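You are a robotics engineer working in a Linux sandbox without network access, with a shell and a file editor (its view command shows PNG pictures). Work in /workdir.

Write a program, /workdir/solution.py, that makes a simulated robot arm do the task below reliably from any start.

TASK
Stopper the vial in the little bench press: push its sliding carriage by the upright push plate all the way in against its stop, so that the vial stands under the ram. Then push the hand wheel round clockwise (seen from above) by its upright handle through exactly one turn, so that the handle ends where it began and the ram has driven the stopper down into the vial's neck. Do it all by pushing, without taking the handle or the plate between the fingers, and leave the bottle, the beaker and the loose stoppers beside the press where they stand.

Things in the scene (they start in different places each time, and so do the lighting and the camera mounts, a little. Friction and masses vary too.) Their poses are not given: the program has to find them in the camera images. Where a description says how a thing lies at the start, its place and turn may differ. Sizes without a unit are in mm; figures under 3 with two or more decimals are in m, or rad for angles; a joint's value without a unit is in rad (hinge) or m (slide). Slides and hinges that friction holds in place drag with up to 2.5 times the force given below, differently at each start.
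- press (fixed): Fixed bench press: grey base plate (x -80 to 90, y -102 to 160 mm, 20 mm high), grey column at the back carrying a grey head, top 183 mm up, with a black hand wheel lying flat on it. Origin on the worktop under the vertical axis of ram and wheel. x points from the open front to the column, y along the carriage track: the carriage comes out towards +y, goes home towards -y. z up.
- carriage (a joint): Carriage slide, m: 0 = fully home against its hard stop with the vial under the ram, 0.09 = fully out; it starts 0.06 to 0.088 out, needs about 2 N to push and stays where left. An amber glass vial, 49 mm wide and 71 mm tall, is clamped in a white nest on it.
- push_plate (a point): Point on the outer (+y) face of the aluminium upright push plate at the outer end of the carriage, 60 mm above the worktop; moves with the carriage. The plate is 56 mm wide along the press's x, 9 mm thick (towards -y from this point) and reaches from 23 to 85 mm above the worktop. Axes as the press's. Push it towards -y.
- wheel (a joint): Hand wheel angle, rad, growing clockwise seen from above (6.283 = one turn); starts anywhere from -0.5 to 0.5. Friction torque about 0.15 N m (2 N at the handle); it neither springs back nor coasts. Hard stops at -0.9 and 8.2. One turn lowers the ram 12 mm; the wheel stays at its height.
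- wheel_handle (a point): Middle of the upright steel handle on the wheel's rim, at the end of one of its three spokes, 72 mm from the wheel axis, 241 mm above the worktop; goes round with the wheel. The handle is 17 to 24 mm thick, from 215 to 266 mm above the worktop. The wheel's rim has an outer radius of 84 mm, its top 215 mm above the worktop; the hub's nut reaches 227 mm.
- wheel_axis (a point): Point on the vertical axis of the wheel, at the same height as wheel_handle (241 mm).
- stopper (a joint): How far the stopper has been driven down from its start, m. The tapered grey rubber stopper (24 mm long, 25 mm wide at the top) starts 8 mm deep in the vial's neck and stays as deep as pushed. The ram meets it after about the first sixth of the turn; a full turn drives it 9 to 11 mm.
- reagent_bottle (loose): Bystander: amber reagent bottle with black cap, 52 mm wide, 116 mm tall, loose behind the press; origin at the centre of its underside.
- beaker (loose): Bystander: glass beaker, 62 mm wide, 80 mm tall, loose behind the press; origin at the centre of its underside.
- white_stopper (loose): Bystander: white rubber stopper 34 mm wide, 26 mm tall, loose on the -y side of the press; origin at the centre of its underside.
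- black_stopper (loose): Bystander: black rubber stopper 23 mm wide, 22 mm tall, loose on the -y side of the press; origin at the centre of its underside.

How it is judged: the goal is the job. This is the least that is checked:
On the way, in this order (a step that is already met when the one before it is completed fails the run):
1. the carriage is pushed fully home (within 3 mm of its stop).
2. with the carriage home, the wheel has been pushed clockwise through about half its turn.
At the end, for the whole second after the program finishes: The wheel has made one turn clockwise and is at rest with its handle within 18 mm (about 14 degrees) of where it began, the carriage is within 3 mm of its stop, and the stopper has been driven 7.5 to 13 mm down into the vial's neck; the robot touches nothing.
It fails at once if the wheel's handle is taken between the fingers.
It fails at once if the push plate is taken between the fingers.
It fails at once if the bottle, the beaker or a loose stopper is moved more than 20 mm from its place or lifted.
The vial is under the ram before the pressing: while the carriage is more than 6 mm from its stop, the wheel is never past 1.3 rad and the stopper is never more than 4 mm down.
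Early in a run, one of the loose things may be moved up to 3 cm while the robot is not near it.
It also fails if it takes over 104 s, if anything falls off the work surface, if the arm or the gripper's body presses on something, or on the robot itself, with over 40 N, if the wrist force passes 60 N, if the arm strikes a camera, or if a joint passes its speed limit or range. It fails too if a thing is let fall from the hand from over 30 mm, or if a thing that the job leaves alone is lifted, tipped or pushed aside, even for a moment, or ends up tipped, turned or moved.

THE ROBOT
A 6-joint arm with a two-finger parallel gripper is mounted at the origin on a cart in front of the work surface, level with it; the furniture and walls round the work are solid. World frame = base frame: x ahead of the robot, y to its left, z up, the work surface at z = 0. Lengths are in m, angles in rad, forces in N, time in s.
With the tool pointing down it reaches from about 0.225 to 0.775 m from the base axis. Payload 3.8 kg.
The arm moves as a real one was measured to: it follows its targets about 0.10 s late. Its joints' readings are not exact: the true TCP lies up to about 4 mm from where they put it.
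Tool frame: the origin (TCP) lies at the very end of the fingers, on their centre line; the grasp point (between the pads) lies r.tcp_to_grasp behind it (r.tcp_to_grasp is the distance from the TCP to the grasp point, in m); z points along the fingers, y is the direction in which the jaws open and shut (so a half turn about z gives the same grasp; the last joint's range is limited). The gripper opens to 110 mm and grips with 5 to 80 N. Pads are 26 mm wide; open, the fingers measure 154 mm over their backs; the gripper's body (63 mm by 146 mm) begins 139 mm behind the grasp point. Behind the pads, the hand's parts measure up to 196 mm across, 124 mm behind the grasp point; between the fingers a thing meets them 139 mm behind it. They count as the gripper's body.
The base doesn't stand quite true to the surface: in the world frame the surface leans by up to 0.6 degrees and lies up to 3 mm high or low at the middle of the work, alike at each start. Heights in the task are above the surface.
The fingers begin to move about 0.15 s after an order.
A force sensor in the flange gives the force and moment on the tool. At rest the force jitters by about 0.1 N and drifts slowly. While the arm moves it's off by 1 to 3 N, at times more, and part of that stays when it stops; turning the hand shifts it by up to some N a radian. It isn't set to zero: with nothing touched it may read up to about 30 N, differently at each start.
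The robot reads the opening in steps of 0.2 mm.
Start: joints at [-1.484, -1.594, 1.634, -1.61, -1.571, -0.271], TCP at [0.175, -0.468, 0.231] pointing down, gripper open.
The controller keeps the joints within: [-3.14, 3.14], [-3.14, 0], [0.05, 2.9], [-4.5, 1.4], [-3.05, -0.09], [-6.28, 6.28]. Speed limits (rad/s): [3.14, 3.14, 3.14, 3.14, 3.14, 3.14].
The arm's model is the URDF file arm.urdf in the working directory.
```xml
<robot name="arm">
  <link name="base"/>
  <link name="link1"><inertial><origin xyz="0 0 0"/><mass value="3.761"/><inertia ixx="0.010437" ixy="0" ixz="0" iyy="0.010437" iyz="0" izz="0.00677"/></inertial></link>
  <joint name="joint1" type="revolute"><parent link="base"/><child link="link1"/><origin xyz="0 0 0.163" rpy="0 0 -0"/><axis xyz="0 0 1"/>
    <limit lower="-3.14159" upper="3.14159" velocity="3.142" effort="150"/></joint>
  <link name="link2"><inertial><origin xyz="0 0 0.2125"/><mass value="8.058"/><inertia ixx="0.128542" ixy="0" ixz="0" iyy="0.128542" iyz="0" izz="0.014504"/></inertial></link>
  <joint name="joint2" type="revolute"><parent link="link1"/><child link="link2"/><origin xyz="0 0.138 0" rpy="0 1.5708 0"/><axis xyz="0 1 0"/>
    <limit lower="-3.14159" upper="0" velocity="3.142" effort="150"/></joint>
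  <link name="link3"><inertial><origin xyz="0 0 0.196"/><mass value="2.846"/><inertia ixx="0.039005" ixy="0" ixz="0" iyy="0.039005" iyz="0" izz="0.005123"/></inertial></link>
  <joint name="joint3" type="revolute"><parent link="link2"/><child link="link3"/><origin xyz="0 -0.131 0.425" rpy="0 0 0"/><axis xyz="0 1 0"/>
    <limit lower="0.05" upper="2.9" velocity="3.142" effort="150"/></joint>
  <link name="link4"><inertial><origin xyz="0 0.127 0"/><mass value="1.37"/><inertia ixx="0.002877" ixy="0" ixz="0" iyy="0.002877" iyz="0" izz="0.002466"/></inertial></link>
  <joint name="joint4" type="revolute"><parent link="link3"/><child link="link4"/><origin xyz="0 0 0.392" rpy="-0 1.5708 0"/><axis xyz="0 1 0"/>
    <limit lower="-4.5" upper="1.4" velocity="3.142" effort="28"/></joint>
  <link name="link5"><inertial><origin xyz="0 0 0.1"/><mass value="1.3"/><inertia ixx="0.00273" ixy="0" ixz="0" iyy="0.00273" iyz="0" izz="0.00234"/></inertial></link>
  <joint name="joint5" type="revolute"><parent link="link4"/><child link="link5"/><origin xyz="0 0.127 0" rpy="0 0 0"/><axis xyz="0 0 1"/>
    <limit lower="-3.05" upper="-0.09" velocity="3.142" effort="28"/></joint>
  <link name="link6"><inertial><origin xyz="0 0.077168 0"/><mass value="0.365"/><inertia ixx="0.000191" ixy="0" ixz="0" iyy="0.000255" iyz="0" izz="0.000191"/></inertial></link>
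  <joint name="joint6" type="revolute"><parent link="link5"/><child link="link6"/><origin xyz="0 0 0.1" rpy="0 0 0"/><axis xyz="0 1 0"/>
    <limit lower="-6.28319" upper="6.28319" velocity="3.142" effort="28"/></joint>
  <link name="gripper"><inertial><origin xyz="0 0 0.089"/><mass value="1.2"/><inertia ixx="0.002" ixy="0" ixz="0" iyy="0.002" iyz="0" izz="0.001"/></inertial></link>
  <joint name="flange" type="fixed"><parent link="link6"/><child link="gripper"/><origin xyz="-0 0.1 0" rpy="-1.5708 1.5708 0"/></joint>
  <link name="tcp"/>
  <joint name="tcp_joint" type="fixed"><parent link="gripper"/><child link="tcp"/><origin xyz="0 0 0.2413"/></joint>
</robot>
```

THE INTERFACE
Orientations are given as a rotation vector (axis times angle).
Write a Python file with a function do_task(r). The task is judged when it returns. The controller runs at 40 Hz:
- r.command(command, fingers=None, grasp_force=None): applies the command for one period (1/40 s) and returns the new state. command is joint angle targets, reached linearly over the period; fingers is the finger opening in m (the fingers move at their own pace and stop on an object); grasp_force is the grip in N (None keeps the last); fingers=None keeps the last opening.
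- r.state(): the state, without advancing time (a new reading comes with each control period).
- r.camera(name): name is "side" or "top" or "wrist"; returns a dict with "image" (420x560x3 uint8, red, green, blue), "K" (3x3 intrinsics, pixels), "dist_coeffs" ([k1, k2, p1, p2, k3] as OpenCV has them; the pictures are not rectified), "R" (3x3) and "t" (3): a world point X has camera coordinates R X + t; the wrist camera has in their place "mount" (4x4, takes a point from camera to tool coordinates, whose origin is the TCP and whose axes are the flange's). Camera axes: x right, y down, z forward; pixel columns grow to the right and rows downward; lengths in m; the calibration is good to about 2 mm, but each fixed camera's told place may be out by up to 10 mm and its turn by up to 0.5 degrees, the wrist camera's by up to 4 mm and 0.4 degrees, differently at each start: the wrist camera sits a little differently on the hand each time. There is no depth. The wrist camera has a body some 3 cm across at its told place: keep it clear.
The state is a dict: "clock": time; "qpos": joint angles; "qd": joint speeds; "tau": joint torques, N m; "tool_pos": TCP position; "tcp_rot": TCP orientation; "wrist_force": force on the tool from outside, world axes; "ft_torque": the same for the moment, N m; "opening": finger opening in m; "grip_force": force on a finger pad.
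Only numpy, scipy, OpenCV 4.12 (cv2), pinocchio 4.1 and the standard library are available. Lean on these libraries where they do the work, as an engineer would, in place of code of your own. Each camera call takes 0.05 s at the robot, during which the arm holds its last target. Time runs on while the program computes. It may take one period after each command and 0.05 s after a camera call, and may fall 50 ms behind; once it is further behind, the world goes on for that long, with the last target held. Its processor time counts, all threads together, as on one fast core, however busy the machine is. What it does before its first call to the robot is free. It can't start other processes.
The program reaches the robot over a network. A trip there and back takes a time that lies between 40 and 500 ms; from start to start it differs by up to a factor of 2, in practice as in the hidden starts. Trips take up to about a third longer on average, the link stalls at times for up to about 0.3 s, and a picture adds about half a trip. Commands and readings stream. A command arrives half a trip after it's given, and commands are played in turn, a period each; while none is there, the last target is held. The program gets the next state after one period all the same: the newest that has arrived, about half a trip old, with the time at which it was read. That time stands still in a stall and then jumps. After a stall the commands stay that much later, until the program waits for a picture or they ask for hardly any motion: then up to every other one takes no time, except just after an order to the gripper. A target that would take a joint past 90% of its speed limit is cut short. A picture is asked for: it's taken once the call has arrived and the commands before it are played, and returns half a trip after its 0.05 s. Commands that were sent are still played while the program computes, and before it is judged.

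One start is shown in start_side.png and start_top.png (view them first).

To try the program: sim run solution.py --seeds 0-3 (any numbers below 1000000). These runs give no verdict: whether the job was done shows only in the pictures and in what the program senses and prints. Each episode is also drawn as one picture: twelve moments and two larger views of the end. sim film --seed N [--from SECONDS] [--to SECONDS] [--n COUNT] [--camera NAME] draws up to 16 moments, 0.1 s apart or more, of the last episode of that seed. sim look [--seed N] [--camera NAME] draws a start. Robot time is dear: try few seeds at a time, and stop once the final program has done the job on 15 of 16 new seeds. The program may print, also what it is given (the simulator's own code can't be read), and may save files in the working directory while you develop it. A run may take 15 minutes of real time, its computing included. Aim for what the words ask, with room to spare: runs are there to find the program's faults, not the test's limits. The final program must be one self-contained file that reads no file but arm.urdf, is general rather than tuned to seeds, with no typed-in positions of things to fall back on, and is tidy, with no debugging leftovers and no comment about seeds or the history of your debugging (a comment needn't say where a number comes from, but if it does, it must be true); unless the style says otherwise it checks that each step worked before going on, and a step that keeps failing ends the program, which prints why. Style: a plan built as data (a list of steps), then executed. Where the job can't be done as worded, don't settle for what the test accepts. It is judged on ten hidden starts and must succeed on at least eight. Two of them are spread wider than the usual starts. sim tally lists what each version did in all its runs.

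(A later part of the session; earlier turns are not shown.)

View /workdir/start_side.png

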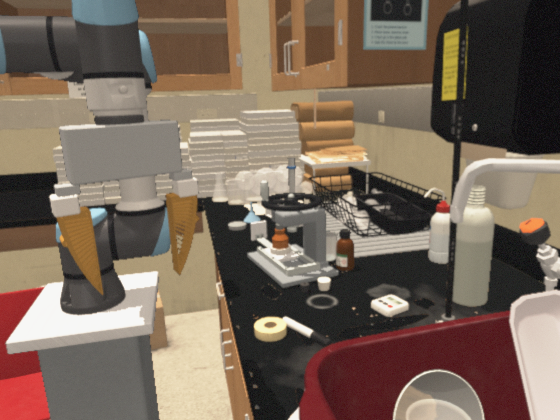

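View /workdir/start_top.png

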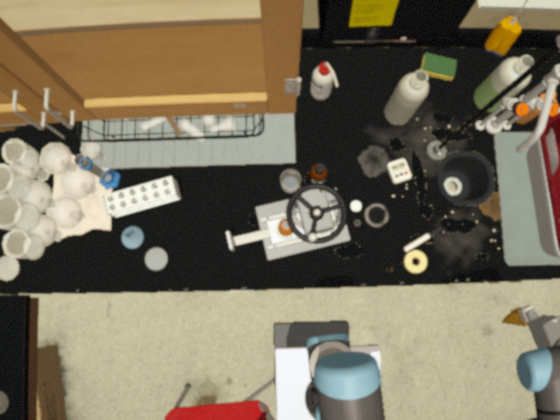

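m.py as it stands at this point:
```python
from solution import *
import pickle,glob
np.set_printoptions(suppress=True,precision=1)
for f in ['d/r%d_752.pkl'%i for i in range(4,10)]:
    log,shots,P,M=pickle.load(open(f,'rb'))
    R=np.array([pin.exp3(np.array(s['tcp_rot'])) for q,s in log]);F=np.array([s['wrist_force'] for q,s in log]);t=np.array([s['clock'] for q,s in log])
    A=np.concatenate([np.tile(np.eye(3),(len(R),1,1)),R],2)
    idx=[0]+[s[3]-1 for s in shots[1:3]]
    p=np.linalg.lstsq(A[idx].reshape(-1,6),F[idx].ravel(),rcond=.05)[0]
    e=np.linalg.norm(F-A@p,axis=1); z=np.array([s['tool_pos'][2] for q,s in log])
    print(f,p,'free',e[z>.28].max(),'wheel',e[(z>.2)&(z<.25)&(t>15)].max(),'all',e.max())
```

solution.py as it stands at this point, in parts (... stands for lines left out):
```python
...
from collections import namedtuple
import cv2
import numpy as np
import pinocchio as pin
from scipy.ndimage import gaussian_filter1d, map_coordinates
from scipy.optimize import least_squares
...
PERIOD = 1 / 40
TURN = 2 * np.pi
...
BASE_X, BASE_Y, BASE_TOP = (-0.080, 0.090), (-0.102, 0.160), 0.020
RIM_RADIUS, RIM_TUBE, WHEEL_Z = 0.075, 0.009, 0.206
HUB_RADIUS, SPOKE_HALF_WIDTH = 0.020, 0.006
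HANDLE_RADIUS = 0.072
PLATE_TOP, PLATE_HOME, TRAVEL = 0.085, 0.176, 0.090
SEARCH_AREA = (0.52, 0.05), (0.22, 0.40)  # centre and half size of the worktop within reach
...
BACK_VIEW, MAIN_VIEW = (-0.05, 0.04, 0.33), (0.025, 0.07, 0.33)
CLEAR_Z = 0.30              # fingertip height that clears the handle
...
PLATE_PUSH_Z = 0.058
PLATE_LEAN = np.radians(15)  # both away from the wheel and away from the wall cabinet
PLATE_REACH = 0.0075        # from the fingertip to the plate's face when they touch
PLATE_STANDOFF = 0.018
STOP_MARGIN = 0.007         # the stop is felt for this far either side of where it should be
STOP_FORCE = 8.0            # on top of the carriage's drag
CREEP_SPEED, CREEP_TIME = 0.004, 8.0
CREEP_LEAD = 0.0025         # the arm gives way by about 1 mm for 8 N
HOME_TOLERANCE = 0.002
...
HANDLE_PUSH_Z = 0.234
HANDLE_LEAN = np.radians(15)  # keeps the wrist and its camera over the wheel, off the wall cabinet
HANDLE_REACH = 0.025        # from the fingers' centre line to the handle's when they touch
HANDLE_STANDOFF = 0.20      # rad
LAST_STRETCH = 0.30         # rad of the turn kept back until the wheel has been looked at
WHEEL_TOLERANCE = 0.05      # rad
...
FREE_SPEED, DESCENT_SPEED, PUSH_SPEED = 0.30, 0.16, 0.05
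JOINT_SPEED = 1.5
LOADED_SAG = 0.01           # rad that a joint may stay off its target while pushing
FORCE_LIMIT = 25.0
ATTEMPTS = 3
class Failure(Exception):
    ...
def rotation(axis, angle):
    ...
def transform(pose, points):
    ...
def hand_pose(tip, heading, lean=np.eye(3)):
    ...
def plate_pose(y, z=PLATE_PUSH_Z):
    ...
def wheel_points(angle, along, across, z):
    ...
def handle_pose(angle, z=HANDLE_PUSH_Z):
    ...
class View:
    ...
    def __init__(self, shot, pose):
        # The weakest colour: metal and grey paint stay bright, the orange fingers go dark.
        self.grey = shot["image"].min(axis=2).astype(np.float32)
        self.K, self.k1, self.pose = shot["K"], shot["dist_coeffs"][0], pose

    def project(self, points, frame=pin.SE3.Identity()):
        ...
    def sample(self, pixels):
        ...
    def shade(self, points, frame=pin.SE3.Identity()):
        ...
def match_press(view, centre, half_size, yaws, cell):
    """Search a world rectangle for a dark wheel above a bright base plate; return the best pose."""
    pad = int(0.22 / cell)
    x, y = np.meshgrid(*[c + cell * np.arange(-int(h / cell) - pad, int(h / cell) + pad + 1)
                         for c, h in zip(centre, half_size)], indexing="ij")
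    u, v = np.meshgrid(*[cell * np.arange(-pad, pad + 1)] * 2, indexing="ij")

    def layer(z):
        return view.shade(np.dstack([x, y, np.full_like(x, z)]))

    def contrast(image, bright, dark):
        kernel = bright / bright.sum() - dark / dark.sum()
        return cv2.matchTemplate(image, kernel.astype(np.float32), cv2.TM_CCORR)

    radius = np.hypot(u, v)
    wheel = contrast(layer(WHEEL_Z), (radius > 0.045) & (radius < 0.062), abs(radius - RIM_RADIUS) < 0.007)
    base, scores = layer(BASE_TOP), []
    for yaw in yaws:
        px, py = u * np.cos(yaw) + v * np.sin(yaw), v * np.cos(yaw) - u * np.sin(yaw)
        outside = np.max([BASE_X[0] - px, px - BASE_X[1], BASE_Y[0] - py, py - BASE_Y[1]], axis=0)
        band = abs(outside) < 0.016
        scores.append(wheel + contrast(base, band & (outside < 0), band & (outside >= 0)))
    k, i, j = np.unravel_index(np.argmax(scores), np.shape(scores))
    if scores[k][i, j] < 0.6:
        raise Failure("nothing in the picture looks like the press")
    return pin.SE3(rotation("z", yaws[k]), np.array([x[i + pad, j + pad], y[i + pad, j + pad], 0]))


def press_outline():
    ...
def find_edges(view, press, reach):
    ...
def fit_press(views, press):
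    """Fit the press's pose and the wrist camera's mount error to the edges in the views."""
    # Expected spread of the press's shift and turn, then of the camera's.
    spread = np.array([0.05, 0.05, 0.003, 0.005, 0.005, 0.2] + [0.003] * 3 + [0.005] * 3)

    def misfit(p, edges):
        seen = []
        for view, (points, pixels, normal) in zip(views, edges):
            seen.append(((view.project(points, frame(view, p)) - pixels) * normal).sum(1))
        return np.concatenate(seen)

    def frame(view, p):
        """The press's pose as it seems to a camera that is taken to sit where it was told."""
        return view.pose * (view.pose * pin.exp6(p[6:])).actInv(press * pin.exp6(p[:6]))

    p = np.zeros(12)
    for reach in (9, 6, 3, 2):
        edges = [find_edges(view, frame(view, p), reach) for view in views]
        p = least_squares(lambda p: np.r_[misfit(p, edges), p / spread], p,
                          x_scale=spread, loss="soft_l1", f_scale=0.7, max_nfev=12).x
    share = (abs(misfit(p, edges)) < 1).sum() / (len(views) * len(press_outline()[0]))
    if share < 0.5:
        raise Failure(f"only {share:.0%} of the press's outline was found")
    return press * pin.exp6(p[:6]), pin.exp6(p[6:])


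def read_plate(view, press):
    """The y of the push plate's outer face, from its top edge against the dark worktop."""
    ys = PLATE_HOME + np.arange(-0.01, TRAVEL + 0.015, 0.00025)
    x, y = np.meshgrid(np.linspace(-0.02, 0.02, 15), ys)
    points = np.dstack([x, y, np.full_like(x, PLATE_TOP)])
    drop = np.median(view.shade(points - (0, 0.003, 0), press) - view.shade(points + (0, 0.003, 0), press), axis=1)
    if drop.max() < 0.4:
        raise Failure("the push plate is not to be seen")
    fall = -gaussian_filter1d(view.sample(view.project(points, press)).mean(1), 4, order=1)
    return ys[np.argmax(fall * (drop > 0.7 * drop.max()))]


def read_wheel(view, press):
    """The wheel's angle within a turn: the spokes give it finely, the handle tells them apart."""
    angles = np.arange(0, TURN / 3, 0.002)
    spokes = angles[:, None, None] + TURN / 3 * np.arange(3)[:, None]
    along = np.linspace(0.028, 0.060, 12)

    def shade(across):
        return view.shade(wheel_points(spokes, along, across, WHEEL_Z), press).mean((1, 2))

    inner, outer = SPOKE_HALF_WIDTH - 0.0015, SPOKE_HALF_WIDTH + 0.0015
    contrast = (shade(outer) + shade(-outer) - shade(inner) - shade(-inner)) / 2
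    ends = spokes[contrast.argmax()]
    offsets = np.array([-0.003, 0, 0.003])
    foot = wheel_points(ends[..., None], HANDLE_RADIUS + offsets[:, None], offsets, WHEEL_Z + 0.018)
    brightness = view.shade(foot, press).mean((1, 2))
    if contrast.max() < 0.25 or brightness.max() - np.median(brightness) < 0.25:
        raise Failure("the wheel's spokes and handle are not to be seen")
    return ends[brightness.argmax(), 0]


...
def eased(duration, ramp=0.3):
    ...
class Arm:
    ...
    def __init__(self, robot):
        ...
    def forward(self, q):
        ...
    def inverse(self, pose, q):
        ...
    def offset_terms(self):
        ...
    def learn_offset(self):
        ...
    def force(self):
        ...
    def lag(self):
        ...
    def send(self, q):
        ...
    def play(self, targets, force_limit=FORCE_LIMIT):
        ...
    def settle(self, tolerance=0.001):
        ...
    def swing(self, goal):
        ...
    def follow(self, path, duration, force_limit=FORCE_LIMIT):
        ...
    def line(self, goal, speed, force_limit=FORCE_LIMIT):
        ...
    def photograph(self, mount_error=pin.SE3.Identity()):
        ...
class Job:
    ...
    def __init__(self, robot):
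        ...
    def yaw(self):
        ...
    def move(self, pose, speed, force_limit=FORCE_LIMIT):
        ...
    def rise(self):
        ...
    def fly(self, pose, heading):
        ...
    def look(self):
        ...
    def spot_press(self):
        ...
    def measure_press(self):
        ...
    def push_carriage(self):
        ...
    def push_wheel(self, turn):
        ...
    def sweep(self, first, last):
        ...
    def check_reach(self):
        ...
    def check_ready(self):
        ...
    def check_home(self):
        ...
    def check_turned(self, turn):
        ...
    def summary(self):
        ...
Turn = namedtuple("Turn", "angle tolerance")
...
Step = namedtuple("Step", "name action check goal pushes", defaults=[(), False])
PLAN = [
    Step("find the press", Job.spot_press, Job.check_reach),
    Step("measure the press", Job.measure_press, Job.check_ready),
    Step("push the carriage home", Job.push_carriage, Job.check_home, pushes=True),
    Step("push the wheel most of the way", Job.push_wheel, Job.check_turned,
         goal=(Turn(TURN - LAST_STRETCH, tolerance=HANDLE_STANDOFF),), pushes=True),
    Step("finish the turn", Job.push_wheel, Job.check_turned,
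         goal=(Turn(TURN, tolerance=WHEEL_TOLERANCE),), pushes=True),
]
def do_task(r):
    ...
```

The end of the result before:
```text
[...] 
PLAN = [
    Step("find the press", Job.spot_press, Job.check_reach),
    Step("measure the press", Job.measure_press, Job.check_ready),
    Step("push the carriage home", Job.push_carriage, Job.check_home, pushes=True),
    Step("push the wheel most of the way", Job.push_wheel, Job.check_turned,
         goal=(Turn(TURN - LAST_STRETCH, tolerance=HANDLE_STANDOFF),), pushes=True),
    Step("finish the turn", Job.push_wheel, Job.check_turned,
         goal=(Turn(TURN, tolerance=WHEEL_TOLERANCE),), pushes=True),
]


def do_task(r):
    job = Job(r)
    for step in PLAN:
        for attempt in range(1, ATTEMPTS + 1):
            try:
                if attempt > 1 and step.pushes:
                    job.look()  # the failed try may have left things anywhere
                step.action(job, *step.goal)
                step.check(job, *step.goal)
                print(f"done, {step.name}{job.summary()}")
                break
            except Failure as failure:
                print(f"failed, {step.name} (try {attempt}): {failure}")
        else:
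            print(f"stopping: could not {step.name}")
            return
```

```bash
cd /workdir; cat > m.py <<'E'
import pickle,glob
src=open('solution.py').read()
src=src.replace("    if share < 0.5:","    print('share %.2f'%share,end=' ')\n    if share < 0.5:").replace("    if drop.max() < 0.4:","    print('drop %.2f'%drop.max(),end=' ')\n    if drop.max() < 0.4:").replace("    if contrast.max() < 0.25","    print('spk %.2f hdl %.2f'%(contrast.max(),brightness.max()-np.median(brightness)),end=' | ')\n    if contrast.max() < 0.25")
exec(src)
T=[]
for f in ['d/r%d_752.pkl'%i for i in range(4,13)]:
    log,shots,P,M=pickle.load(open(f,'rb')); P=pin.SE3(P);M=pin.SE3(M)
    class R:
        def state(s): return log[0][1]
    a=Arm(R()); V=[View(c,a.forward(q)*pin.SE3(c['mount'])) for n,c,q,_ in shots[1:]]
    Q,_=fit_press(V[:2],P*pin.exp6(np.r_[.004,-.004,0,0,0,.02])); print(np.round(1e3*(Q.translation-P.translation),1),end=' ')
    for v in V[1:]:
        v.pose=v.pose*M; read_plate(v,P); read_wheel(v,P)
    print(); T.append(shots[-1][1]['image'][60:290,120:400,::-1])
cv2.imwrite('v.png',cv2.resize(np.vstack([np.hstack(T[i:i+3]) for i in (0,3,6)]),None,fx=1.6,fy=1.6))
E
python3 m.py
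cat solution.py > dev2.py; cat >> dev2.py <<'E'
_ims=[]
def peek(j):
    h=TURN*round((j.arm.target[0]-j.arm.target[5]-j.yaw()-np.pi)/TURN)
    def p(z): return hand_pose((-.15,0.0,z),h,rotation('y',np.radians(50)))
    j.fly(p(.33),h); j.move(p(.10),.15); j.arm.settle(); _ims.append(j.robot.camera('wrist')['image'][...,::-1]); j.move(p(.33),.2)
    cv2.imwrite('peek.png',cv2.resize(np.vstack([i[60:300,130:430] for i in _ims]),None,fx=3,fy=3,interpolation=cv2.INTER_CUBIC))
PLAN.insert(3,Step('peek',peek,lambda j:0)); PLAN.append(Step('peek',peek,lambda j:0))
E
sim run dev2.py --seeds 4
```

View /workdir/v.png

View /workdir/peek.png

```text
share 0.73 [-0.2 -0.1  0.2] drop 1.88 spk 0.85 hdl 1.01 | drop 1.90 spk 0.88 hdl 1.26 | drop 1.91 spk 0.90 hdl 0.81 | drop 1.90 spk 0.89 hdl 1.25 | 
share 0.72 [-0.1 -0.   0.4] drop 1.61 spk 0.53 hdl 0.85 | drop 1.58 spk 0.53 hdl 0.76 | drop 1.57 spk 0.70 hdl 1.02 | drop 1.58 spk 0.59 hdl 0.72 | 
share 0.69 [-0.1 -0.   0.2] drop 1.45 spk 0.58 hdl 0.75 | drop 1.43 spk 0.56 hdl 0.73 | drop 1.44 spk 0.54 hdl 0.50 | drop 1.44 spk 0.56 hdl 0.72 | 
share 0.70 [-0.1 -0.1 -0.4] drop 2.04 spk 0.73 hdl 0.97 | drop 2.04 spk 0.71 hdl 0.86 | drop 2.07 spk 0.79 hdl 0.50 | drop 2.04 spk 0.72 hdl 0.87 | 
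share 0.72 [-0.1 -0.1 -0.2] drop 1.90 spk 0.85 hdl 0.44 | drop 1.93 spk 0.78 hdl 0.43 | drop 1.93 spk 0.89 hdl 0.40 | drop 1.94 spk 0.78 hdl 0.44 | 
share 0.72 [-0.1 -0.1 -0.6] drop 1.93 spk 0.86 hdl 0.51 | drop 1.93 spk 0.84 hdl 0.60 | drop 1.94 spk 0.94 hdl 0.38 | drop 1.94 spk 0.84 hdl 0.61 | 
share 0.72 [-0.1 -0.   0.4] drop 1.61 spk 0.53 hdl 0.85 | drop 1.58 spk 0.53 hdl 0.76 | drop 1.58 spk 0.60 hdl 0.72 | drop 1.58 spk 0.53 hdl 0.78 | 
share 0.68 [-0.1 -0.1  0.2] drop 1.90 spk 0.63 hdl 0.62 | drop 1.65 spk 0.54 hdl 0.56 | drop 1.65 spk 0.57 hdl 0.68 | drop 1.64 spk 0.54 hdl 0.56 | 
share 0.71 [-0.2 -0.1  0.3] drop 1.87 spk 0.83 hdl 0.87 | drop 1.91 spk 0.83 hdl 0.98 | drop 1.91 spk 0.85 hdl 0.85 | drop 1.92 spk 0.83 hdl 0.98 | 
seed 4: ran (23.32 s)
  peaks (forces smoothed over 0.04 s; joint_speed as a share of its limit): {'wrist_N': 16.99, 'joint_speed': 0.49}
  printed:
    done, find the press
    done, measure the press: carriage 79.3 mm out, wheel turned 0.0 deg
    done, push the carriage home: carriage 0.0 mm out, wheel turned 0.2 deg
    failed, peek (try 1): the hand cannot reach [0.394 0.021 0.111]
    failed, peek (try 2): the hand cannot reach [0.394 0.021 0.111]
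    failed, peek (try 3): the hand cannot reach [0.394 0.021 0.111]
    stopping: could not peek
seed 4 drawn, picture: /workdir/pics/film_14_4.png
1 run
```

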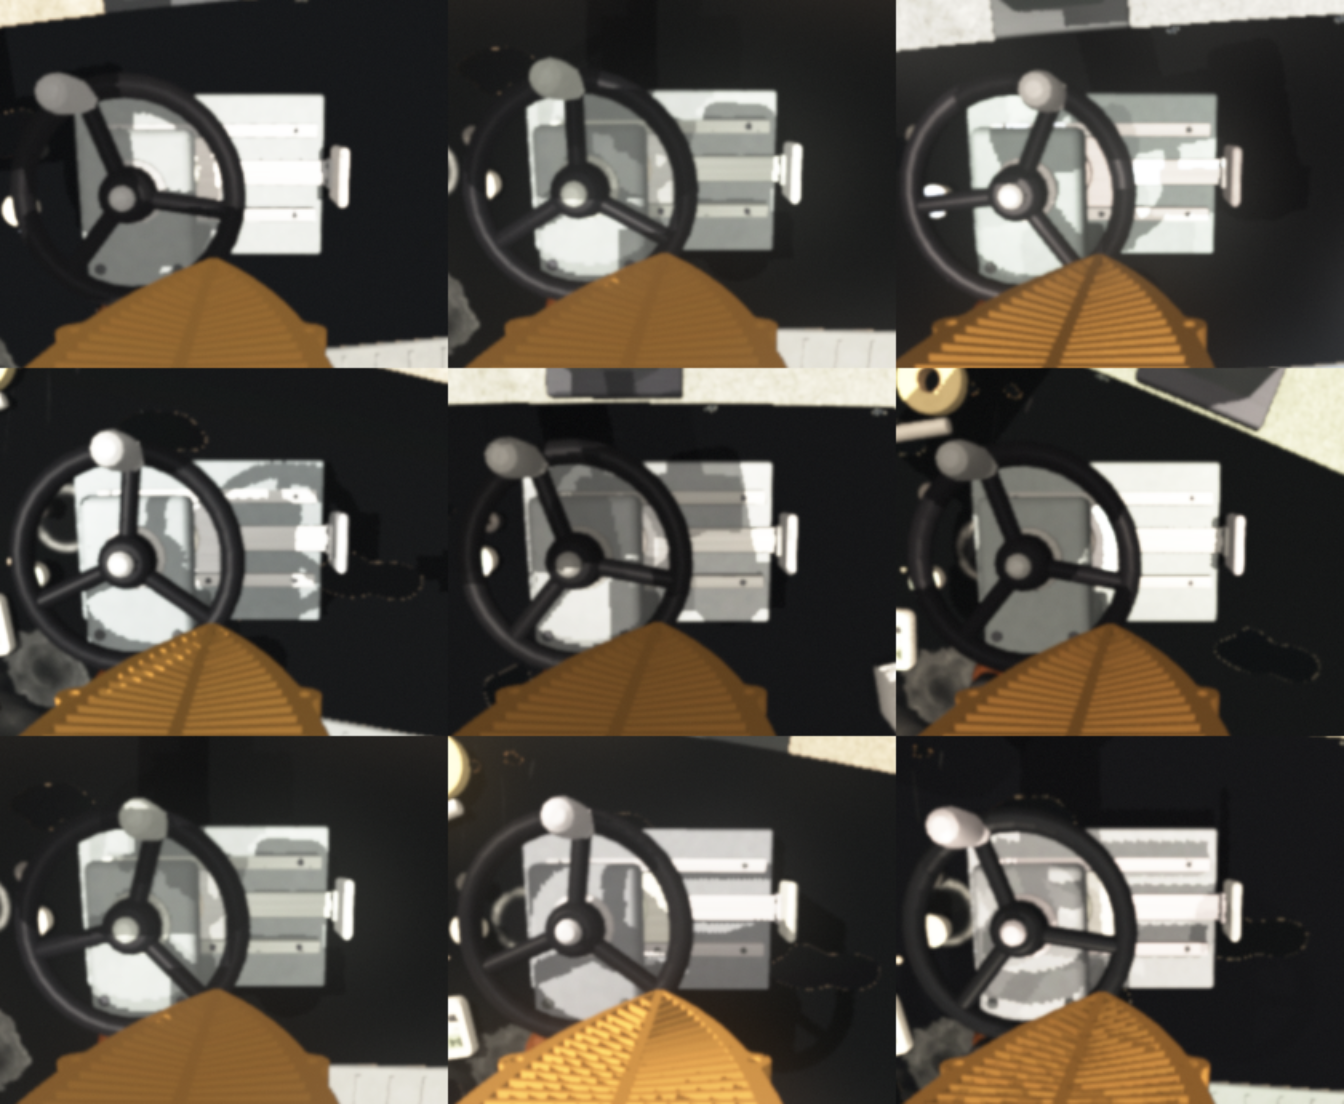

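```text
The path /workdir/peek.png does not exist. Please provide a valid path.
```

```bash
cd /workdir; python3 - <<'E'
s=open('solution.py').read()
a=s.index("    ends = spokes[contrast"); b=s.index("    if contrast.max() < 0.25")
s=s[:a]+'''    ends = spokes[contrast.argmax(), :, 0]
    # The handle is bright all the way up; where it is not, some of the dark rim shows.
    outward, across, z = (grid.ravel() for grid in np.meshgrid(*[[-0.004, 0, 0.004]] * 2, np.linspace(0.228, 0.254, 6)))
    shaft = wheel_points(ends[:, None], HANDLE_RADIUS + outward, across, z)
    brightness = np.percentile(view.shade(shaft, press), 20, axis=1)
'''+s[b:]
s=s.replace("return ends[brightness.argmax(), 0]","return ends[brightness.argmax()]").replace("brightness.max() - np.median(brightness) < 0.25","brightness.max() - np.median(brightness) < 0.2").replace("if share < 0.5:","if share < 0.45:")
open('solution.py','w').write(s)
E
sed -i 's/share < 0.5:/share < 0.45:/g' m.py; python3 m.py
cat solution.py > dev2.py; cat >> dev2.py <<'E'
_ims=[]
def peek(j):
    h=TURN*round((j.arm.target[0]-j.arm.target[5]-j.yaw()-np.pi)/TURN)
    def p(z): return hand_pose((0,.215,z),h,rotation('x',np.radians(-38)))
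    j.fly(p(.31),h); j.move(p(.07),.15); j.arm.settle(); _ims.append(j.robot.camera('wrist')['image'][...,::-1]); j.move(p(.31),.2)
    cv2.imwrite('peek.png',cv2.resize(np.vstack([i[120:300,0:330] for i in _ims]),None,fx=3,fy=3,interpolation=cv2.INTER_CUBIC))
PLAN.insert(3,Step('peek',peek,lambda j:0)); PLAN.append(Step('peek',peek,lambda j:0))
E
sim run dev2.py --seeds 5
```

View /workdir/peek.png

```text
share 0.73 [-0.2 -0.1  0.2] drop 1.88 spk 0.85 hdl 1.27 | drop 1.90 spk 0.88 hdl 1.29 | drop 1.91 spk 0.90 hdl 0.93 | drop 1.90 spk 0.89 hdl 1.29 | 
share 0.72 [-0.1 -0.   0.4] drop 1.61 spk 0.53 hdl 1.01 | drop 1.58 spk 0.53 hdl 0.80 | drop 1.57 spk 0.70 hdl 1.00 | drop 1.58 spk 0.59 hdl 0.96 | 
share 0.69 [-0.1 -0.   0.2] drop 1.45 spk 0.58 hdl 0.94 | drop 1.43 spk 0.56 hdl 0.93 | drop 1.44 spk 0.54 hdl 0.70 | drop 1.44 spk 0.56 hdl 0.92 | 
share 0.70 [-0.1 -0.1 -0.4] drop 2.04 spk 0.73 hdl 1.08 | drop 2.04 spk 0.71 hdl 1.01 | drop 2.07 spk 0.79 hdl 0.42 | drop 2.04 spk 0.72 hdl 1.01 | 
share 0.72 [-0.1 -0.1 -0.2] drop 1.90 spk 0.85 hdl 1.02 | drop 1.93 spk 0.78 hdl 1.01 | drop 1.93 spk 0.89 hdl 1.02 | drop 1.94 spk 0.78 hdl 1.01 | 
share 0.72 [-0.1 -0.1 -0.6] drop 1.93 spk 0.86 hdl 0.56 | drop 1.93 spk 0.84 hdl 0.64 | drop 1.94 spk 0.94 hdl 0.56 | drop 1.94 spk 0.84 hdl 0.69 | 
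share 0.72 [-0.1 -0.   0.4] drop 1.61 spk 0.53 hdl 1.01 | drop 1.58 spk 0.53 hdl 0.81 | drop 1.58 spk 0.60 hdl 0.97 | drop 1.58 spk 0.53 hdl 0.81 | 
share 0.68 [-0.1 -0.1  0.2] drop 1.90 spk 0.63 hdl 0.77 | drop 1.65 spk 0.54 hdl 0.64 | drop 1.65 spk 0.57 hdl 0.83 | drop 1.64 spk 0.54 hdl 0.64 | 
share 0.71 [-0.2 -0.1  0.3] drop 1.87 spk 0.83 hdl 0.70 | drop 1.91 spk 0.83 hdl 1.05 | drop 1.91 spk 0.85 hdl 0.90 | drop 1.92 spk 0.83 hdl 1.06 | 
seed 5: ran (54.02 s, 0.06 s of it while the program computed)
  peaks (forces smoothed over 0.04 s; joint_speed as a share of its limit): {'wrist_N': 17.78, 'joint_speed': 0.48}
  printed:
    done, find the press
    done, measure the press: carriage 75.8 mm out, wheel turned 0.0 deg
    done, push the carriage home: carriage -0.3 mm out, wheel turned -0.0 deg
    done, peek: carriage -0.3 mm out, wheel turned -0.0 deg
    done, push the wheel most of the way: carriage 0.0 mm out, wheel turned 343.8 deg
    done, finish the turn: carriage 0.0 mm out, wheel turned 360.0 deg
    done, peek: carriage 0.0 mm out, wheel turned 360.0 deg
seed 5 drawn, picture: /workdir/pics/film_15_5.png
1 run
```

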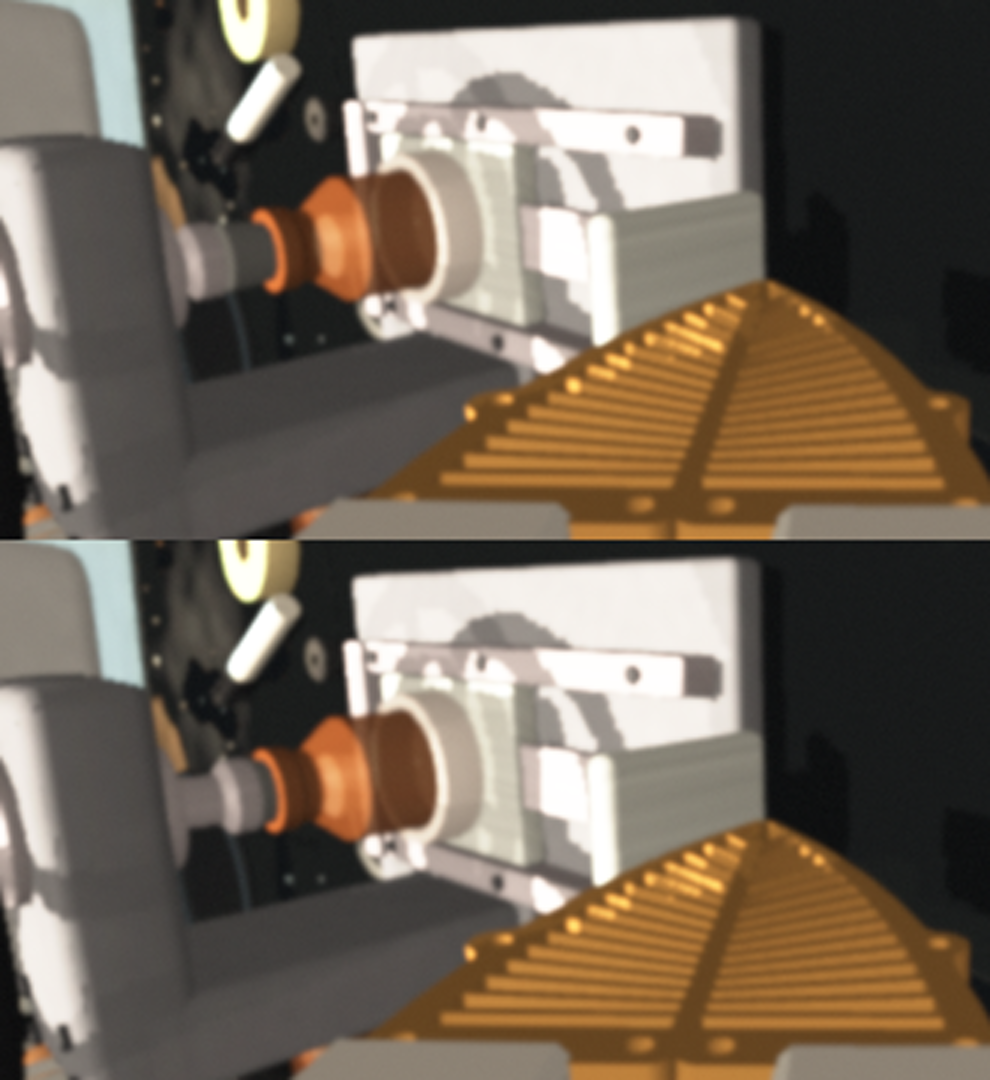

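```bash
cd /workdir; python3 - <<'E'
s=open('solution.py').read()
a=s.index("        # The weakest colour"); b=s.index("        self.K, self.k1")
s=s[:a]+'''        weakest, strongest = shot["image"].min(axis=2).astype(float), shot["image"].max(axis=2)
        # Vivid things, such as the orange fingers, count as dark: the press is grey.
        self.grey = np.where(strongest > 2 * weakest + 10, np.minimum(weakest, 20), weakest).astype(np.float32)
'''+s[b:]
open('solution.py','w').write(s)
E
python3 m.py; cat > m2.py <<'E'
import pickle
s,o=pickle.load(open('d/cap0.pkl','rb')); c=o['top']; S=[]
exec(open('solution.py').read().replace("    if scores[k][i, j] < 0.6:","    S.append(float(scores[k][i,j]))\n    if scores[k][i, j] < 0.6:"))
for i in range(1,41):
    c['image']=cv2.imread(f'pics/look_{i}.png')[...,::-1].copy()
    P=match_press(View(c,pin.SE3(c['R'],c['t']).inverse()),*SEARCH_AREA,np.radians(np.arange(-60,61,5)),.005); print(P.translation[:2].round(3),end='')
print(min(S))
E
python3 m2.py
```

```text
share 0.72 [-0.2 -0.1  0.3] drop 1.88 spk 0.83 hdl 1.27 | drop 1.90 spk 0.88 hdl 1.29 | drop 1.91 spk 0.90 hdl 0.93 | drop 1.90 spk 0.89 hdl 1.29 | 
share 0.71 [-0.1 -0.   0.4] drop 1.61 spk 0.53 hdl 1.18 | drop 1.58 spk 0.53 hdl 1.19 | drop 1.57 spk 0.70 hdl 1.00 | drop 1.58 spk 0.59 hdl 1.15 | 
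share 0.70 [-0.1 -0.   0.2] drop 1.45 spk 0.58 hdl 1.35 | drop 1.43 spk 0.56 hdl 1.33 | drop 1.44 spk 0.54 hdl 0.98 | drop 1.44 spk 0.56 hdl 1.31 | 
share 0.70 [-0.1 -0.1 -0.4] drop 2.04 spk 0.73 hdl 1.45 | drop 2.04 spk 0.71 hdl 1.41 | drop 2.07 spk 0.79 hdl 0.42 | drop 2.04 spk 0.72 hdl 1.43 | 
share 0.71 [-0.1 -0.1 -0.1] drop 1.90 spk 0.85 hdl 1.02 | drop 1.93 spk 0.78 hdl 1.01 | drop 1.93 spk 0.89 hdl 1.02 | drop 1.94 spk 0.78 hdl 1.01 | 
share 0.71 [-0.1 -0.1 -0.6] drop 1.93 spk 0.86 hdl 0.56 | drop 1.93 spk 0.84 hdl 0.64 | drop 1.94 spk 0.94 hdl 0.56 | drop 1.94 spk 0.84 hdl 0.69 | 
share 0.71 [-0.1 -0.   0.4] drop 1.61 spk 0.53 hdl 1.18 | drop 1.58 spk 0.53 hdl 1.19 | drop 1.58 spk 0.60 hdl 1.16 | drop 1.58 spk 0.53 hdl 1.19 | 
share 0.69 [-0.1 -0.1  0.3] drop 1.90 spk 0.63 hdl 1.09 | drop 1.65 spk 0.54 hdl 1.07 | drop 1.65 spk 0.57 hdl 0.83 | drop 1.64 spk 0.54 hdl 1.08 | 
share 0.71 [-0.1 -0.1  0.3] drop 1.87 spk 0.83 hdl 0.70 | drop 1.91 spk 0.83 hdl 1.05 | drop 1.91 spk 0.85 hdl 0.90 | drop 1.92 spk 0.83 hdl 1.06 | 
[0.535 0.115][ 0.57  -0.025][ 0.54  -0.025][0.54  0.035][ 0.51  -0.015][0.535 0.02 ][0.495 0.195][0.55  0.005][0.525 0.01 ][0.53 0.05][ 0.51  -0.045][0.495 0.03 ][0.575 0.065][0.495 0.   ][0.485 0.135][0.52 0.07][0.535 0.06 ][0.505 0.09 ][0.495 0.12 ][ 0.535 -0.03 ][ 0.515 -0.02 ][0.49 0.06][0.55 0.  ][ 0.525 -0.01 ][ 0.55  -0.005][0.515 0.08 ][0.52 0.11][0.57  0.025][0.505 0.08 ][ 0.57 -0.04][0.545 0.005][ 0.53 -0.06][ 0.485 -0.05 ][ 0.545 -0.04 ][ 0.515 -0.07 ][ 0.575 -0.055][0.51  0.065][ 0.54 -0.01][ 0.515 -0.045][0.52 0.  ]1.0639009475708008
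```

```bash
cd /workdir; sed -i 's/\[\[-0.004, 0, 0.004\]\]/[[-0.006, 0, 0.006]]/' solution.py; python3 m.py | sed 's/drop [0-9.]* spk [0-9.]*//g'; python3 - <<'E'
import pickle,cv2,numpy as np
T=[pickle.load(open(f'd/r{i}_752.pkl','rb'))[1][4][1]['image'][60:290,120:400,::-1] for i in (7,9)]
cv2.imwrite('v.png',cv2.resize(np.hstack(T),None,fx=2.5,fy=2.5))
E
```

View /workdir/v.png

```text
share 0.72 [-0.2 -0.1  0.3]  hdl 1.25 |  hdl 1.28 |  hdl 0.94 |  hdl 1.28 | 
share 0.71 [-0.1 -0.   0.4]  hdl 1.14 |  hdl 1.16 |  hdl 0.62 |  hdl 1.14 | 
share 0.70 [-0.1 -0.   0.2]  hdl 1.07 |  hdl 1.07 |  hdl 0.92 |  hdl 1.07 | 
share 0.70 [-0.1 -0.1 -0.4]  hdl 1.20 |  hdl 1.19 |  hdl 0.55 |  hdl 1.19 | 
share 0.71 [-0.1 -0.1 -0.1]  hdl 0.98 |  hdl 0.98 |  hdl 0.99 |  hdl 0.98 | 
share 0.71 [-0.1 -0.1 -0.6]  hdl 0.59 |  hdl 0.78 |  hdl 0.55 |  hdl 0.78 | 
share 0.71 [-0.1 -0.   0.4]  hdl 1.14 |  hdl 1.16 |  hdl 1.14 |  hdl 1.17 | 
share 0.69 [-0.1 -0.1  0.3]  hdl 0.98 |  hdl 1.02 |  hdl 0.91 |  hdl 1.03 | 
share 0.71 [-0.1 -0.1  0.3]  hdl 0.85 |  hdl 0.97 |  hdl 0.93 |  hdl 0.98 |
```

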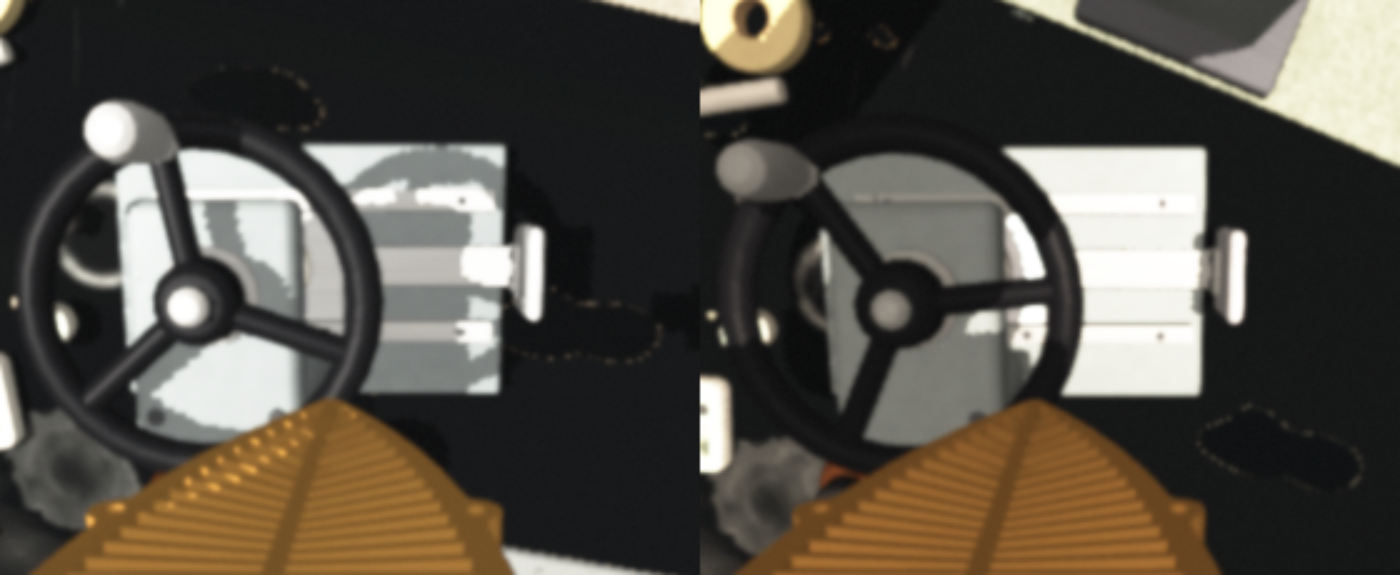

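```bash
cd /workdir; sim run solution.py --seeds 1000-1003 | grep -v -e "find the press"
```

```text
seed 1000: ran (41.89 s, 0.06 s of it while the program computed)
  peaks (forces smoothed over 0.04 s; joint_speed as a share of its limit): {'wrist_N': 16.75, 'joint_speed': 0.48}
  printed:
    done, measure the press: carriage 87.5 mm out, wheel turned 0.0 deg
    done, push the carriage home: carriage 0.5 mm out, wheel turned -0.0 deg
    done, push the wheel most of the way: carriage 0.8 mm out, wheel turned 342.7 deg
    done, finish the turn: carriage 0.8 mm out, wheel turned 360.0 deg
seed 1001: ran (42.89 s)
  peaks (forces smoothed over 0.04 s; joint_speed as a share of its limit): {'wrist_N': 20.03, 'joint_speed': 0.48}
  printed:
    done, measure the press: carriage 67.0 mm out, wheel turned 0.0 deg
    done, push the carriage home: carriage 0.0 mm out, wheel turned 0.2 deg
    done, push the wheel most of the way: carriage 0.0 mm out, wheel turned 343.2 deg
    done, finish the turn: carriage 0.0 mm out, wheel turned 360.3 deg
seed 1002: ran (40.63 s, 0.06 s of it while the program computed)
  peaks (forces smoothed over 0.04 s; joint_speed as a share of its limit): {'wrist_N': 18.53, 'joint_speed': 0.48}
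  printed:
    done, measure the press: carriage 66.8 mm out, wheel turned 0.0 deg
    done, push the carriage home: carriage 0.0 mm out, wheel turned -0.0 deg
    done, push the wheel most of the way: carriage 0.3 mm out, wheel turned 343.0 deg
    done, finish the turn: carriage 0.3 mm out, wheel turned 359.9 deg
seed 1003: ran (40.58 s)
  peaks (forces smoothed over 0.04 s; joint_speed as a share of its limit): {'wrist_N': 21.47, 'joint_speed': 0.47}
  printed:
    done, measure the press: carriage 87.5 mm out, wheel turned 0.0 deg
    done, push the carriage home: carriage 0.3 mm out, wheel turned 0.0 deg
    done, push the wheel most of the way: carriage 0.3 mm out, wheel turned 343.5 deg
    done, finish the turn: carriage 0.3 mm out, wheel turned 359.8 deg
seed 1000 drawn, picture: /workdir/pics/film_19_1000.png
seed 1001 drawn, picture: /workdir/pics/film_19_1001.png
seed 1002 drawn, picture: /workdir/pics/film_19_1002.png
seed 1003 drawn, picture: /workdir/pics/film_19_1003.png
4 run
```

```bash
cd /workdir; for r in 1004-1009 1010-1015; do sim run solution.py --seeds $r | grep -v -e "find the press" -e printed -e drawn; done; sim tally; python3 - <<'E'
import cv2,glob,numpy as np
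T=[]
for s in range(1000,1016):
    e=cv2.imread(glob.glob(f'pics/film_*_{s}.png')[0]); T.append(e[790:1000,60:400])
cv2.imwrite('v.png',cv2.convertScaleAbs(np.vstack([np.hstack(T[i:i+4]) for i in range(0,16,4)]),alpha=1.7))
E
```

View /workdir/v.png

```text
seed 1004: ran (40.41 s, 0.07 s of it while the program computed)
  peaks (forces smoothed over 0.04 s; joint_speed as a share of its limit): {'wrist_N': 18.91, 'joint_speed': 0.48}
    done, measure the press: carriage 80.8 mm out, wheel turned 0.0 deg
    done, push the carriage home: carriage 0.0 mm out, wheel turned 0.0 deg
    done, push the wheel most of the way: carriage 0.0 mm out, wheel turned 342.3 deg
    done, finish the turn: carriage 0.0 mm out, wheel turned 360.1 deg
seed 1005: ran (42.33 s, 0.06 s of it while the program computed)
  peaks (forces smoothed over 0.04 s; joint_speed as a share of its limit): {'wrist_N': 17.83, 'joint_speed': 0.48}
    done, measure the press: carriage 74.3 mm out, wheel turned 0.0 deg
    done, push the carriage home: carriage 0.0 mm out, wheel turned -0.0 deg
    done, push the wheel most of the way: carriage 0.0 mm out, wheel turned 343.2 deg
    done, finish the turn: carriage 0.0 mm out, wheel turned 359.7 deg
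seed 1006: ran (42.53 s, 0.05 s of it while the program computed)
  peaks (forces smoothed over 0.04 s; joint_speed as a share of its limit): {'wrist_N': 17.67, 'joint_speed': 0.48}
    done, measure the press: carriage 63.8 mm out, wheel turned 0.0 deg
    done, push the carriage home: carriage 0.0 mm out, wheel turned -0.0 deg
    done, push the wheel most of the way: carriage 0.0 mm out, wheel turned 343.7 deg
    done, finish the turn: carriage 0.0 mm out, wheel turned 360.3 deg
seed 1007: ran (40.89 s, 0.06 s of it while the program computed)
  peaks (forces smoothed over 0.04 s; joint_speed as a share of its limit): {'wrist_N': 16.18, 'joint_speed': 0.48}
    done, measure the press: carriage 77.0 mm out, wheel turned 0.0 deg
    done, push the carriage home: carriage -0.3 mm out, wheel turned 0.1 deg
    done, push the wheel most of the way: carriage 0.0 mm out, wheel turned 343.5 deg
    done, finish the turn: carriage 0.0 mm out, wheel turned 360.0 deg
seed 1008: ran (41.83 s)
  peaks (forces smoothed over 0.04 s; joint_speed as a share of its limit): {'wrist_N': 22.72, 'joint_speed': 0.48}
    done, measure the press: carriage 80.3 mm out, wheel turned 0.0 deg
    done, push the carriage home: carriage 0.0 mm out, wheel turned -0.0 deg
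    done, push the wheel most of the way: carriage 0.0 mm out, wheel turned 342.4 deg
    done, finish the turn: carriage 0.3 mm out, wheel turned 360.2 deg
seed 1009: ran (40.82 s, 0.07 s of it while the program computed)
  peaks (forces smoothed over 0.04 s; joint_speed as a share of its limit): {'wrist_N': 16.48, 'joint_speed': 0.48}
    done, measure the press: carriage 60.0 mm out, wheel turned 0.0 deg
    done, push the carriage home: carriage 0.0 mm out, wheel turned -0.0 deg
    done, push the wheel most of the way: carriage 0.0 mm out, wheel turned 343.4 deg
    done, finish the turn: carriage 0.0 mm out, wheel turned 360.0 deg
6 run
seed 1010: ran (37.46 s, 0.18 s of it while the program computed)
  peaks (forces smoothed over 0.04 s; joint_speed as a share of its limit): {'wrist_N': 22.75, 'joint_speed': 0.48}
    done, measure the press: carriage 87.5 mm out, wheel turned 0.0 deg
    done, push the carriage home: carriage -0.3 mm out, wheel turned 0.0 deg
    failed, push the wheel most of the way (try 1): the wheel's spokes and handle are not to be seen
    failed, push the wheel most of the way (try 2): the wheel's spokes and handle are not to be seen
    failed, push the wheel most of the way (try 3): the wheel's spokes and handle are not to be seen
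    stopping: could not push the wheel most of the way
seed 1011: ran (40.61 s, 0.07 s of it while the program computed)
  peaks (forces smoothed over 0.04 s; joint_speed as a share of its limit): {'wrist_N': 17.23, 'joint_speed': 0.48}
    done, measure the press: carriage 61.0 mm out, wheel turned 0.0 deg
    done, push the carriage home: carriage 0.8 mm out, wheel turned -0.0 deg
    done, push the wheel most of the way: carriage 0.8 mm out, wheel turned 343.1 deg
    done, finish the turn: carriage 0.8 mm out, wheel turned 360.3 deg
seed 1012: ran (40.58 s, 0.05 s of it while the program computed)
  peaks (forces smoothed over 0.04 s; joint_speed as a share of its limit): {'wrist_N': 20.82, 'joint_speed': 0.48}
    done, measure the press: carriage 78.8 mm out, wheel turned 0.0 deg
    done, push the carriage home: carriage 0.3 mm out, wheel turned -0.1 deg
    done, push the wheel most of the way: carriage 0.3 mm out, wheel turned 342.9 deg
    done, finish the turn: carriage 0.3 mm out, wheel turned 360.1 deg
seed 1013: ran (42.58 s, 0.09 s of it while the program computed)
  peaks (forces smoothed over 0.04 s; joint_speed as a share of its limit): {'wrist_N': 16.78, 'joint_speed': 0.47}
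    done, measure the press: carriage 83.3 mm out, wheel turned 0.0 deg
    done, push the carriage home: carriage 0.8 mm out, wheel turned 0.2 deg
    done, push the wheel most of the way: carriage 0.8 mm out, wheel turned 343.4 deg
    done, finish the turn: carriage 0.8 mm out, wheel turned 359.9 deg
seed 1014: ran (42.8 s)
  peaks (forces smoothed over 0.04 s; joint_speed as a share of its limit): {'wrist_N': 22.08, 'joint_speed': 0.48}
    done, measure the press: carriage 87.8 mm out, wheel turned 0.0 deg
    done, push the carriage home: carriage 0.3 mm out, wheel turned -0.0 deg
    done, push the wheel most of the way: carriage 0.3 mm out, wheel turned 343.4 deg
    done, finish the turn: carriage 0.3 mm out, wheel turned 359.9 deg
seed 1015: ran (42.58 s)
  peaks (forces smoothed over 0.04 s; joint_speed as a share of its limit): {'wrist_N': 16.69, 'joint_speed': 0.49}
    done, measure the press: carriage 77.5 mm out, wheel turned 0.0 deg
    done, push the carriage home: carriage 0.3 mm out, wheel turned -0.1 deg
    done, push the wheel most of the way: carriage 0.5 mm out, wheel turned 343.8 deg
    done, finish the turn: carriage 0.5 mm out, wheel turned 359.9 deg
6 run
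version 1, cap.py: 1 runs, on seeds 0; peak wrist force 0 N, highest fall 0 mm, largest shift of a thing to be left alone 0 mm
version 2, cap.py: 1 runs, on seeds 0; peak wrist force 2 N, highest fall 0 mm, largest shift of a thing to be left alone 0 mm
version 3, dev.py: 1 runs, on seeds 0; peak wrist force 9 N, highest fall 0 mm, largest shift of a thing to be left alone 0 mm
version 4, dev.py: 1 runs, on seeds 0; peak wrist force 22 N, highest fall 0 mm, largest shift of a thing to be left alone 0 mm
version 5, dev.py: 1 runs, on seeds 0; peak wrist force 17 N, highest fall 0 mm, largest shift of a thing to be left alone 0 mm
version 6, dev.py: 5 runs, on seeds 7,13,15,30,35; peak wrist force 25 N, highest fall 0 mm, largest shift of a thing to be left alone 0 mm
version 7, dev.py: 3 runs, on seeds 13,20,25; peak wrist force 19 N, highest fall 0 mm, largest shift of a thing to be left alone 0 mm
version 8, dev2.py: 1 runs, on seeds 4; peak wrist force 17 N, highest fall 0 mm, largest shift of a thing to be left alone 0 mm
version 9, dev2.py: 1 runs, on seeds 5; peak wrist force 18 N, highest fall 0 mm, largest shift of a thing to be left alone 0 mm
version 10, solution.py as it stands: 16 runs, on seeds 1000-1015; peak wrist force 23 N, highest fall 0 mm, largest shift of a thing to be left alone 0 mm
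```

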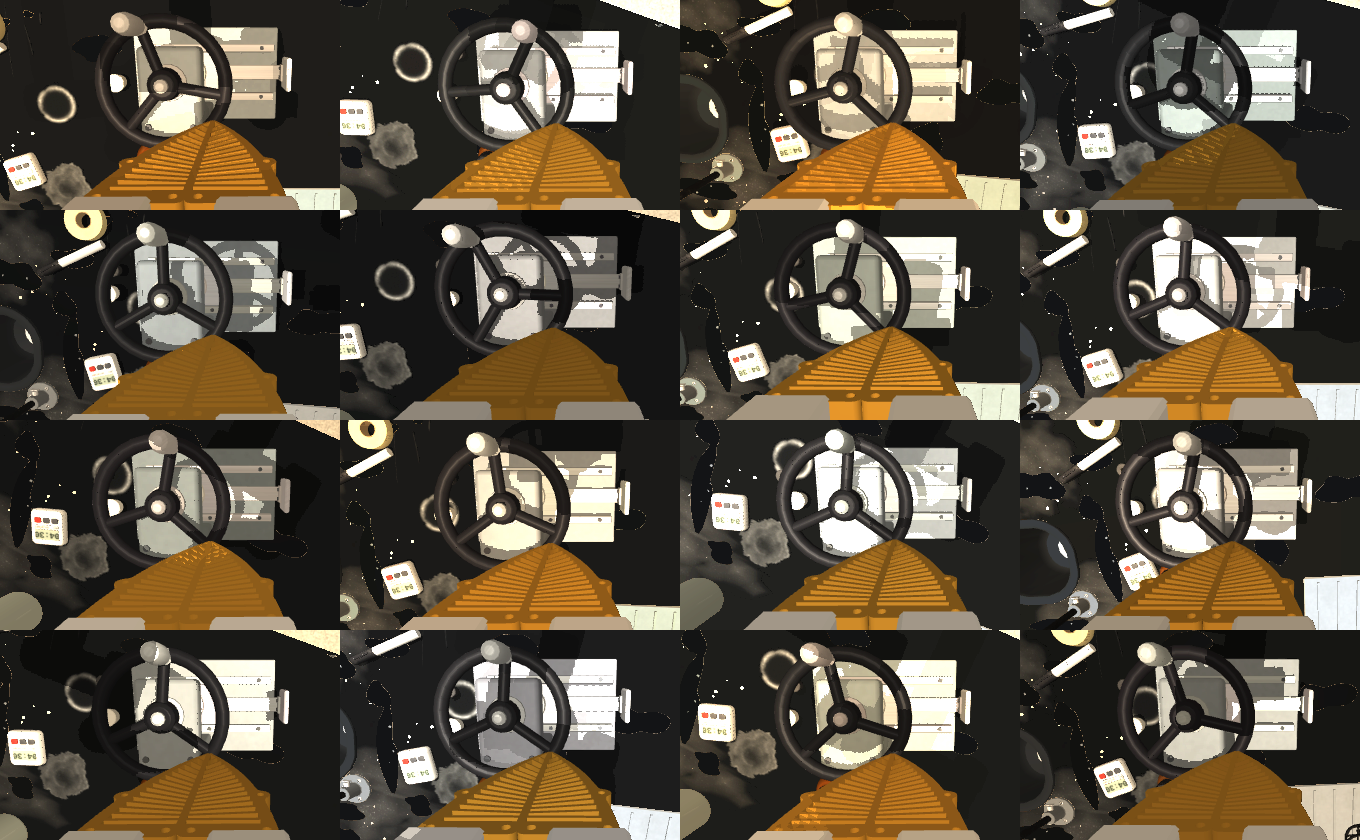

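```bash
cd /workdir; sim film --seed 1010 --from 7 --to 37.4 --n 12 --camera wrist; python3 - <<'E'
import cv2,glob,numpy as np
e=cv2.imread(glob.glob('pics/film_*_1010.png')[0])[675:,:600]
cv2.imwrite('v.png',cv2.resize(cv2.convertScaleAbs(e[100:330,100:400],alpha=1.3),None,fx=3,fy=3,interpolation=cv2.INTER_CUBIC))
E
ls pics/part*; grep -n -i -E "seed|debug" solution.py
```

View /workdir/v.png

```text
picture: /workdir/pics/part_1_1010.png
pics/part_0_0.png
pics/part_1_1010.png
378:        goal, seed = self.press * pose, self.arm.target.copy()
379:        here = self.arm.forward(seed).translation
380:        seed[0] += np.arctan2(*goal.translation[1::-1]) - np.arctan2(*here[1::-1])
381:        seed[5] = seed[0] - self.yaw() - heading - np.pi
382:        self.arm.swing(self.arm.inverse(goal, seed))
```

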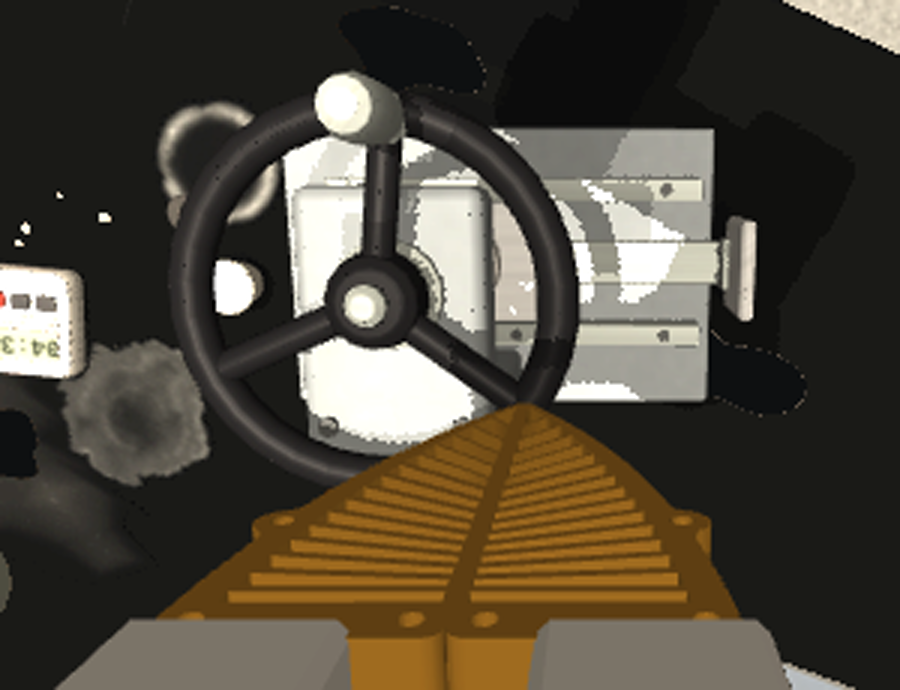

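```bash
cd /workdir; rm -rf d base.py cap.py dev.py dev2.py m.py m2.py pl.py wrap.py v.png peek.png __pycache__; ls; sim tally | tail -1
```

```text
arm.urdf
pics
solution.py
start_side.png
start_top.png
version 10, solution.py as it stands: 16 runs, on seeds 1000-1015; peak wrist force 23 N, highest fall 0 mm, largest shift of a thing to be left alone 0 mm
```

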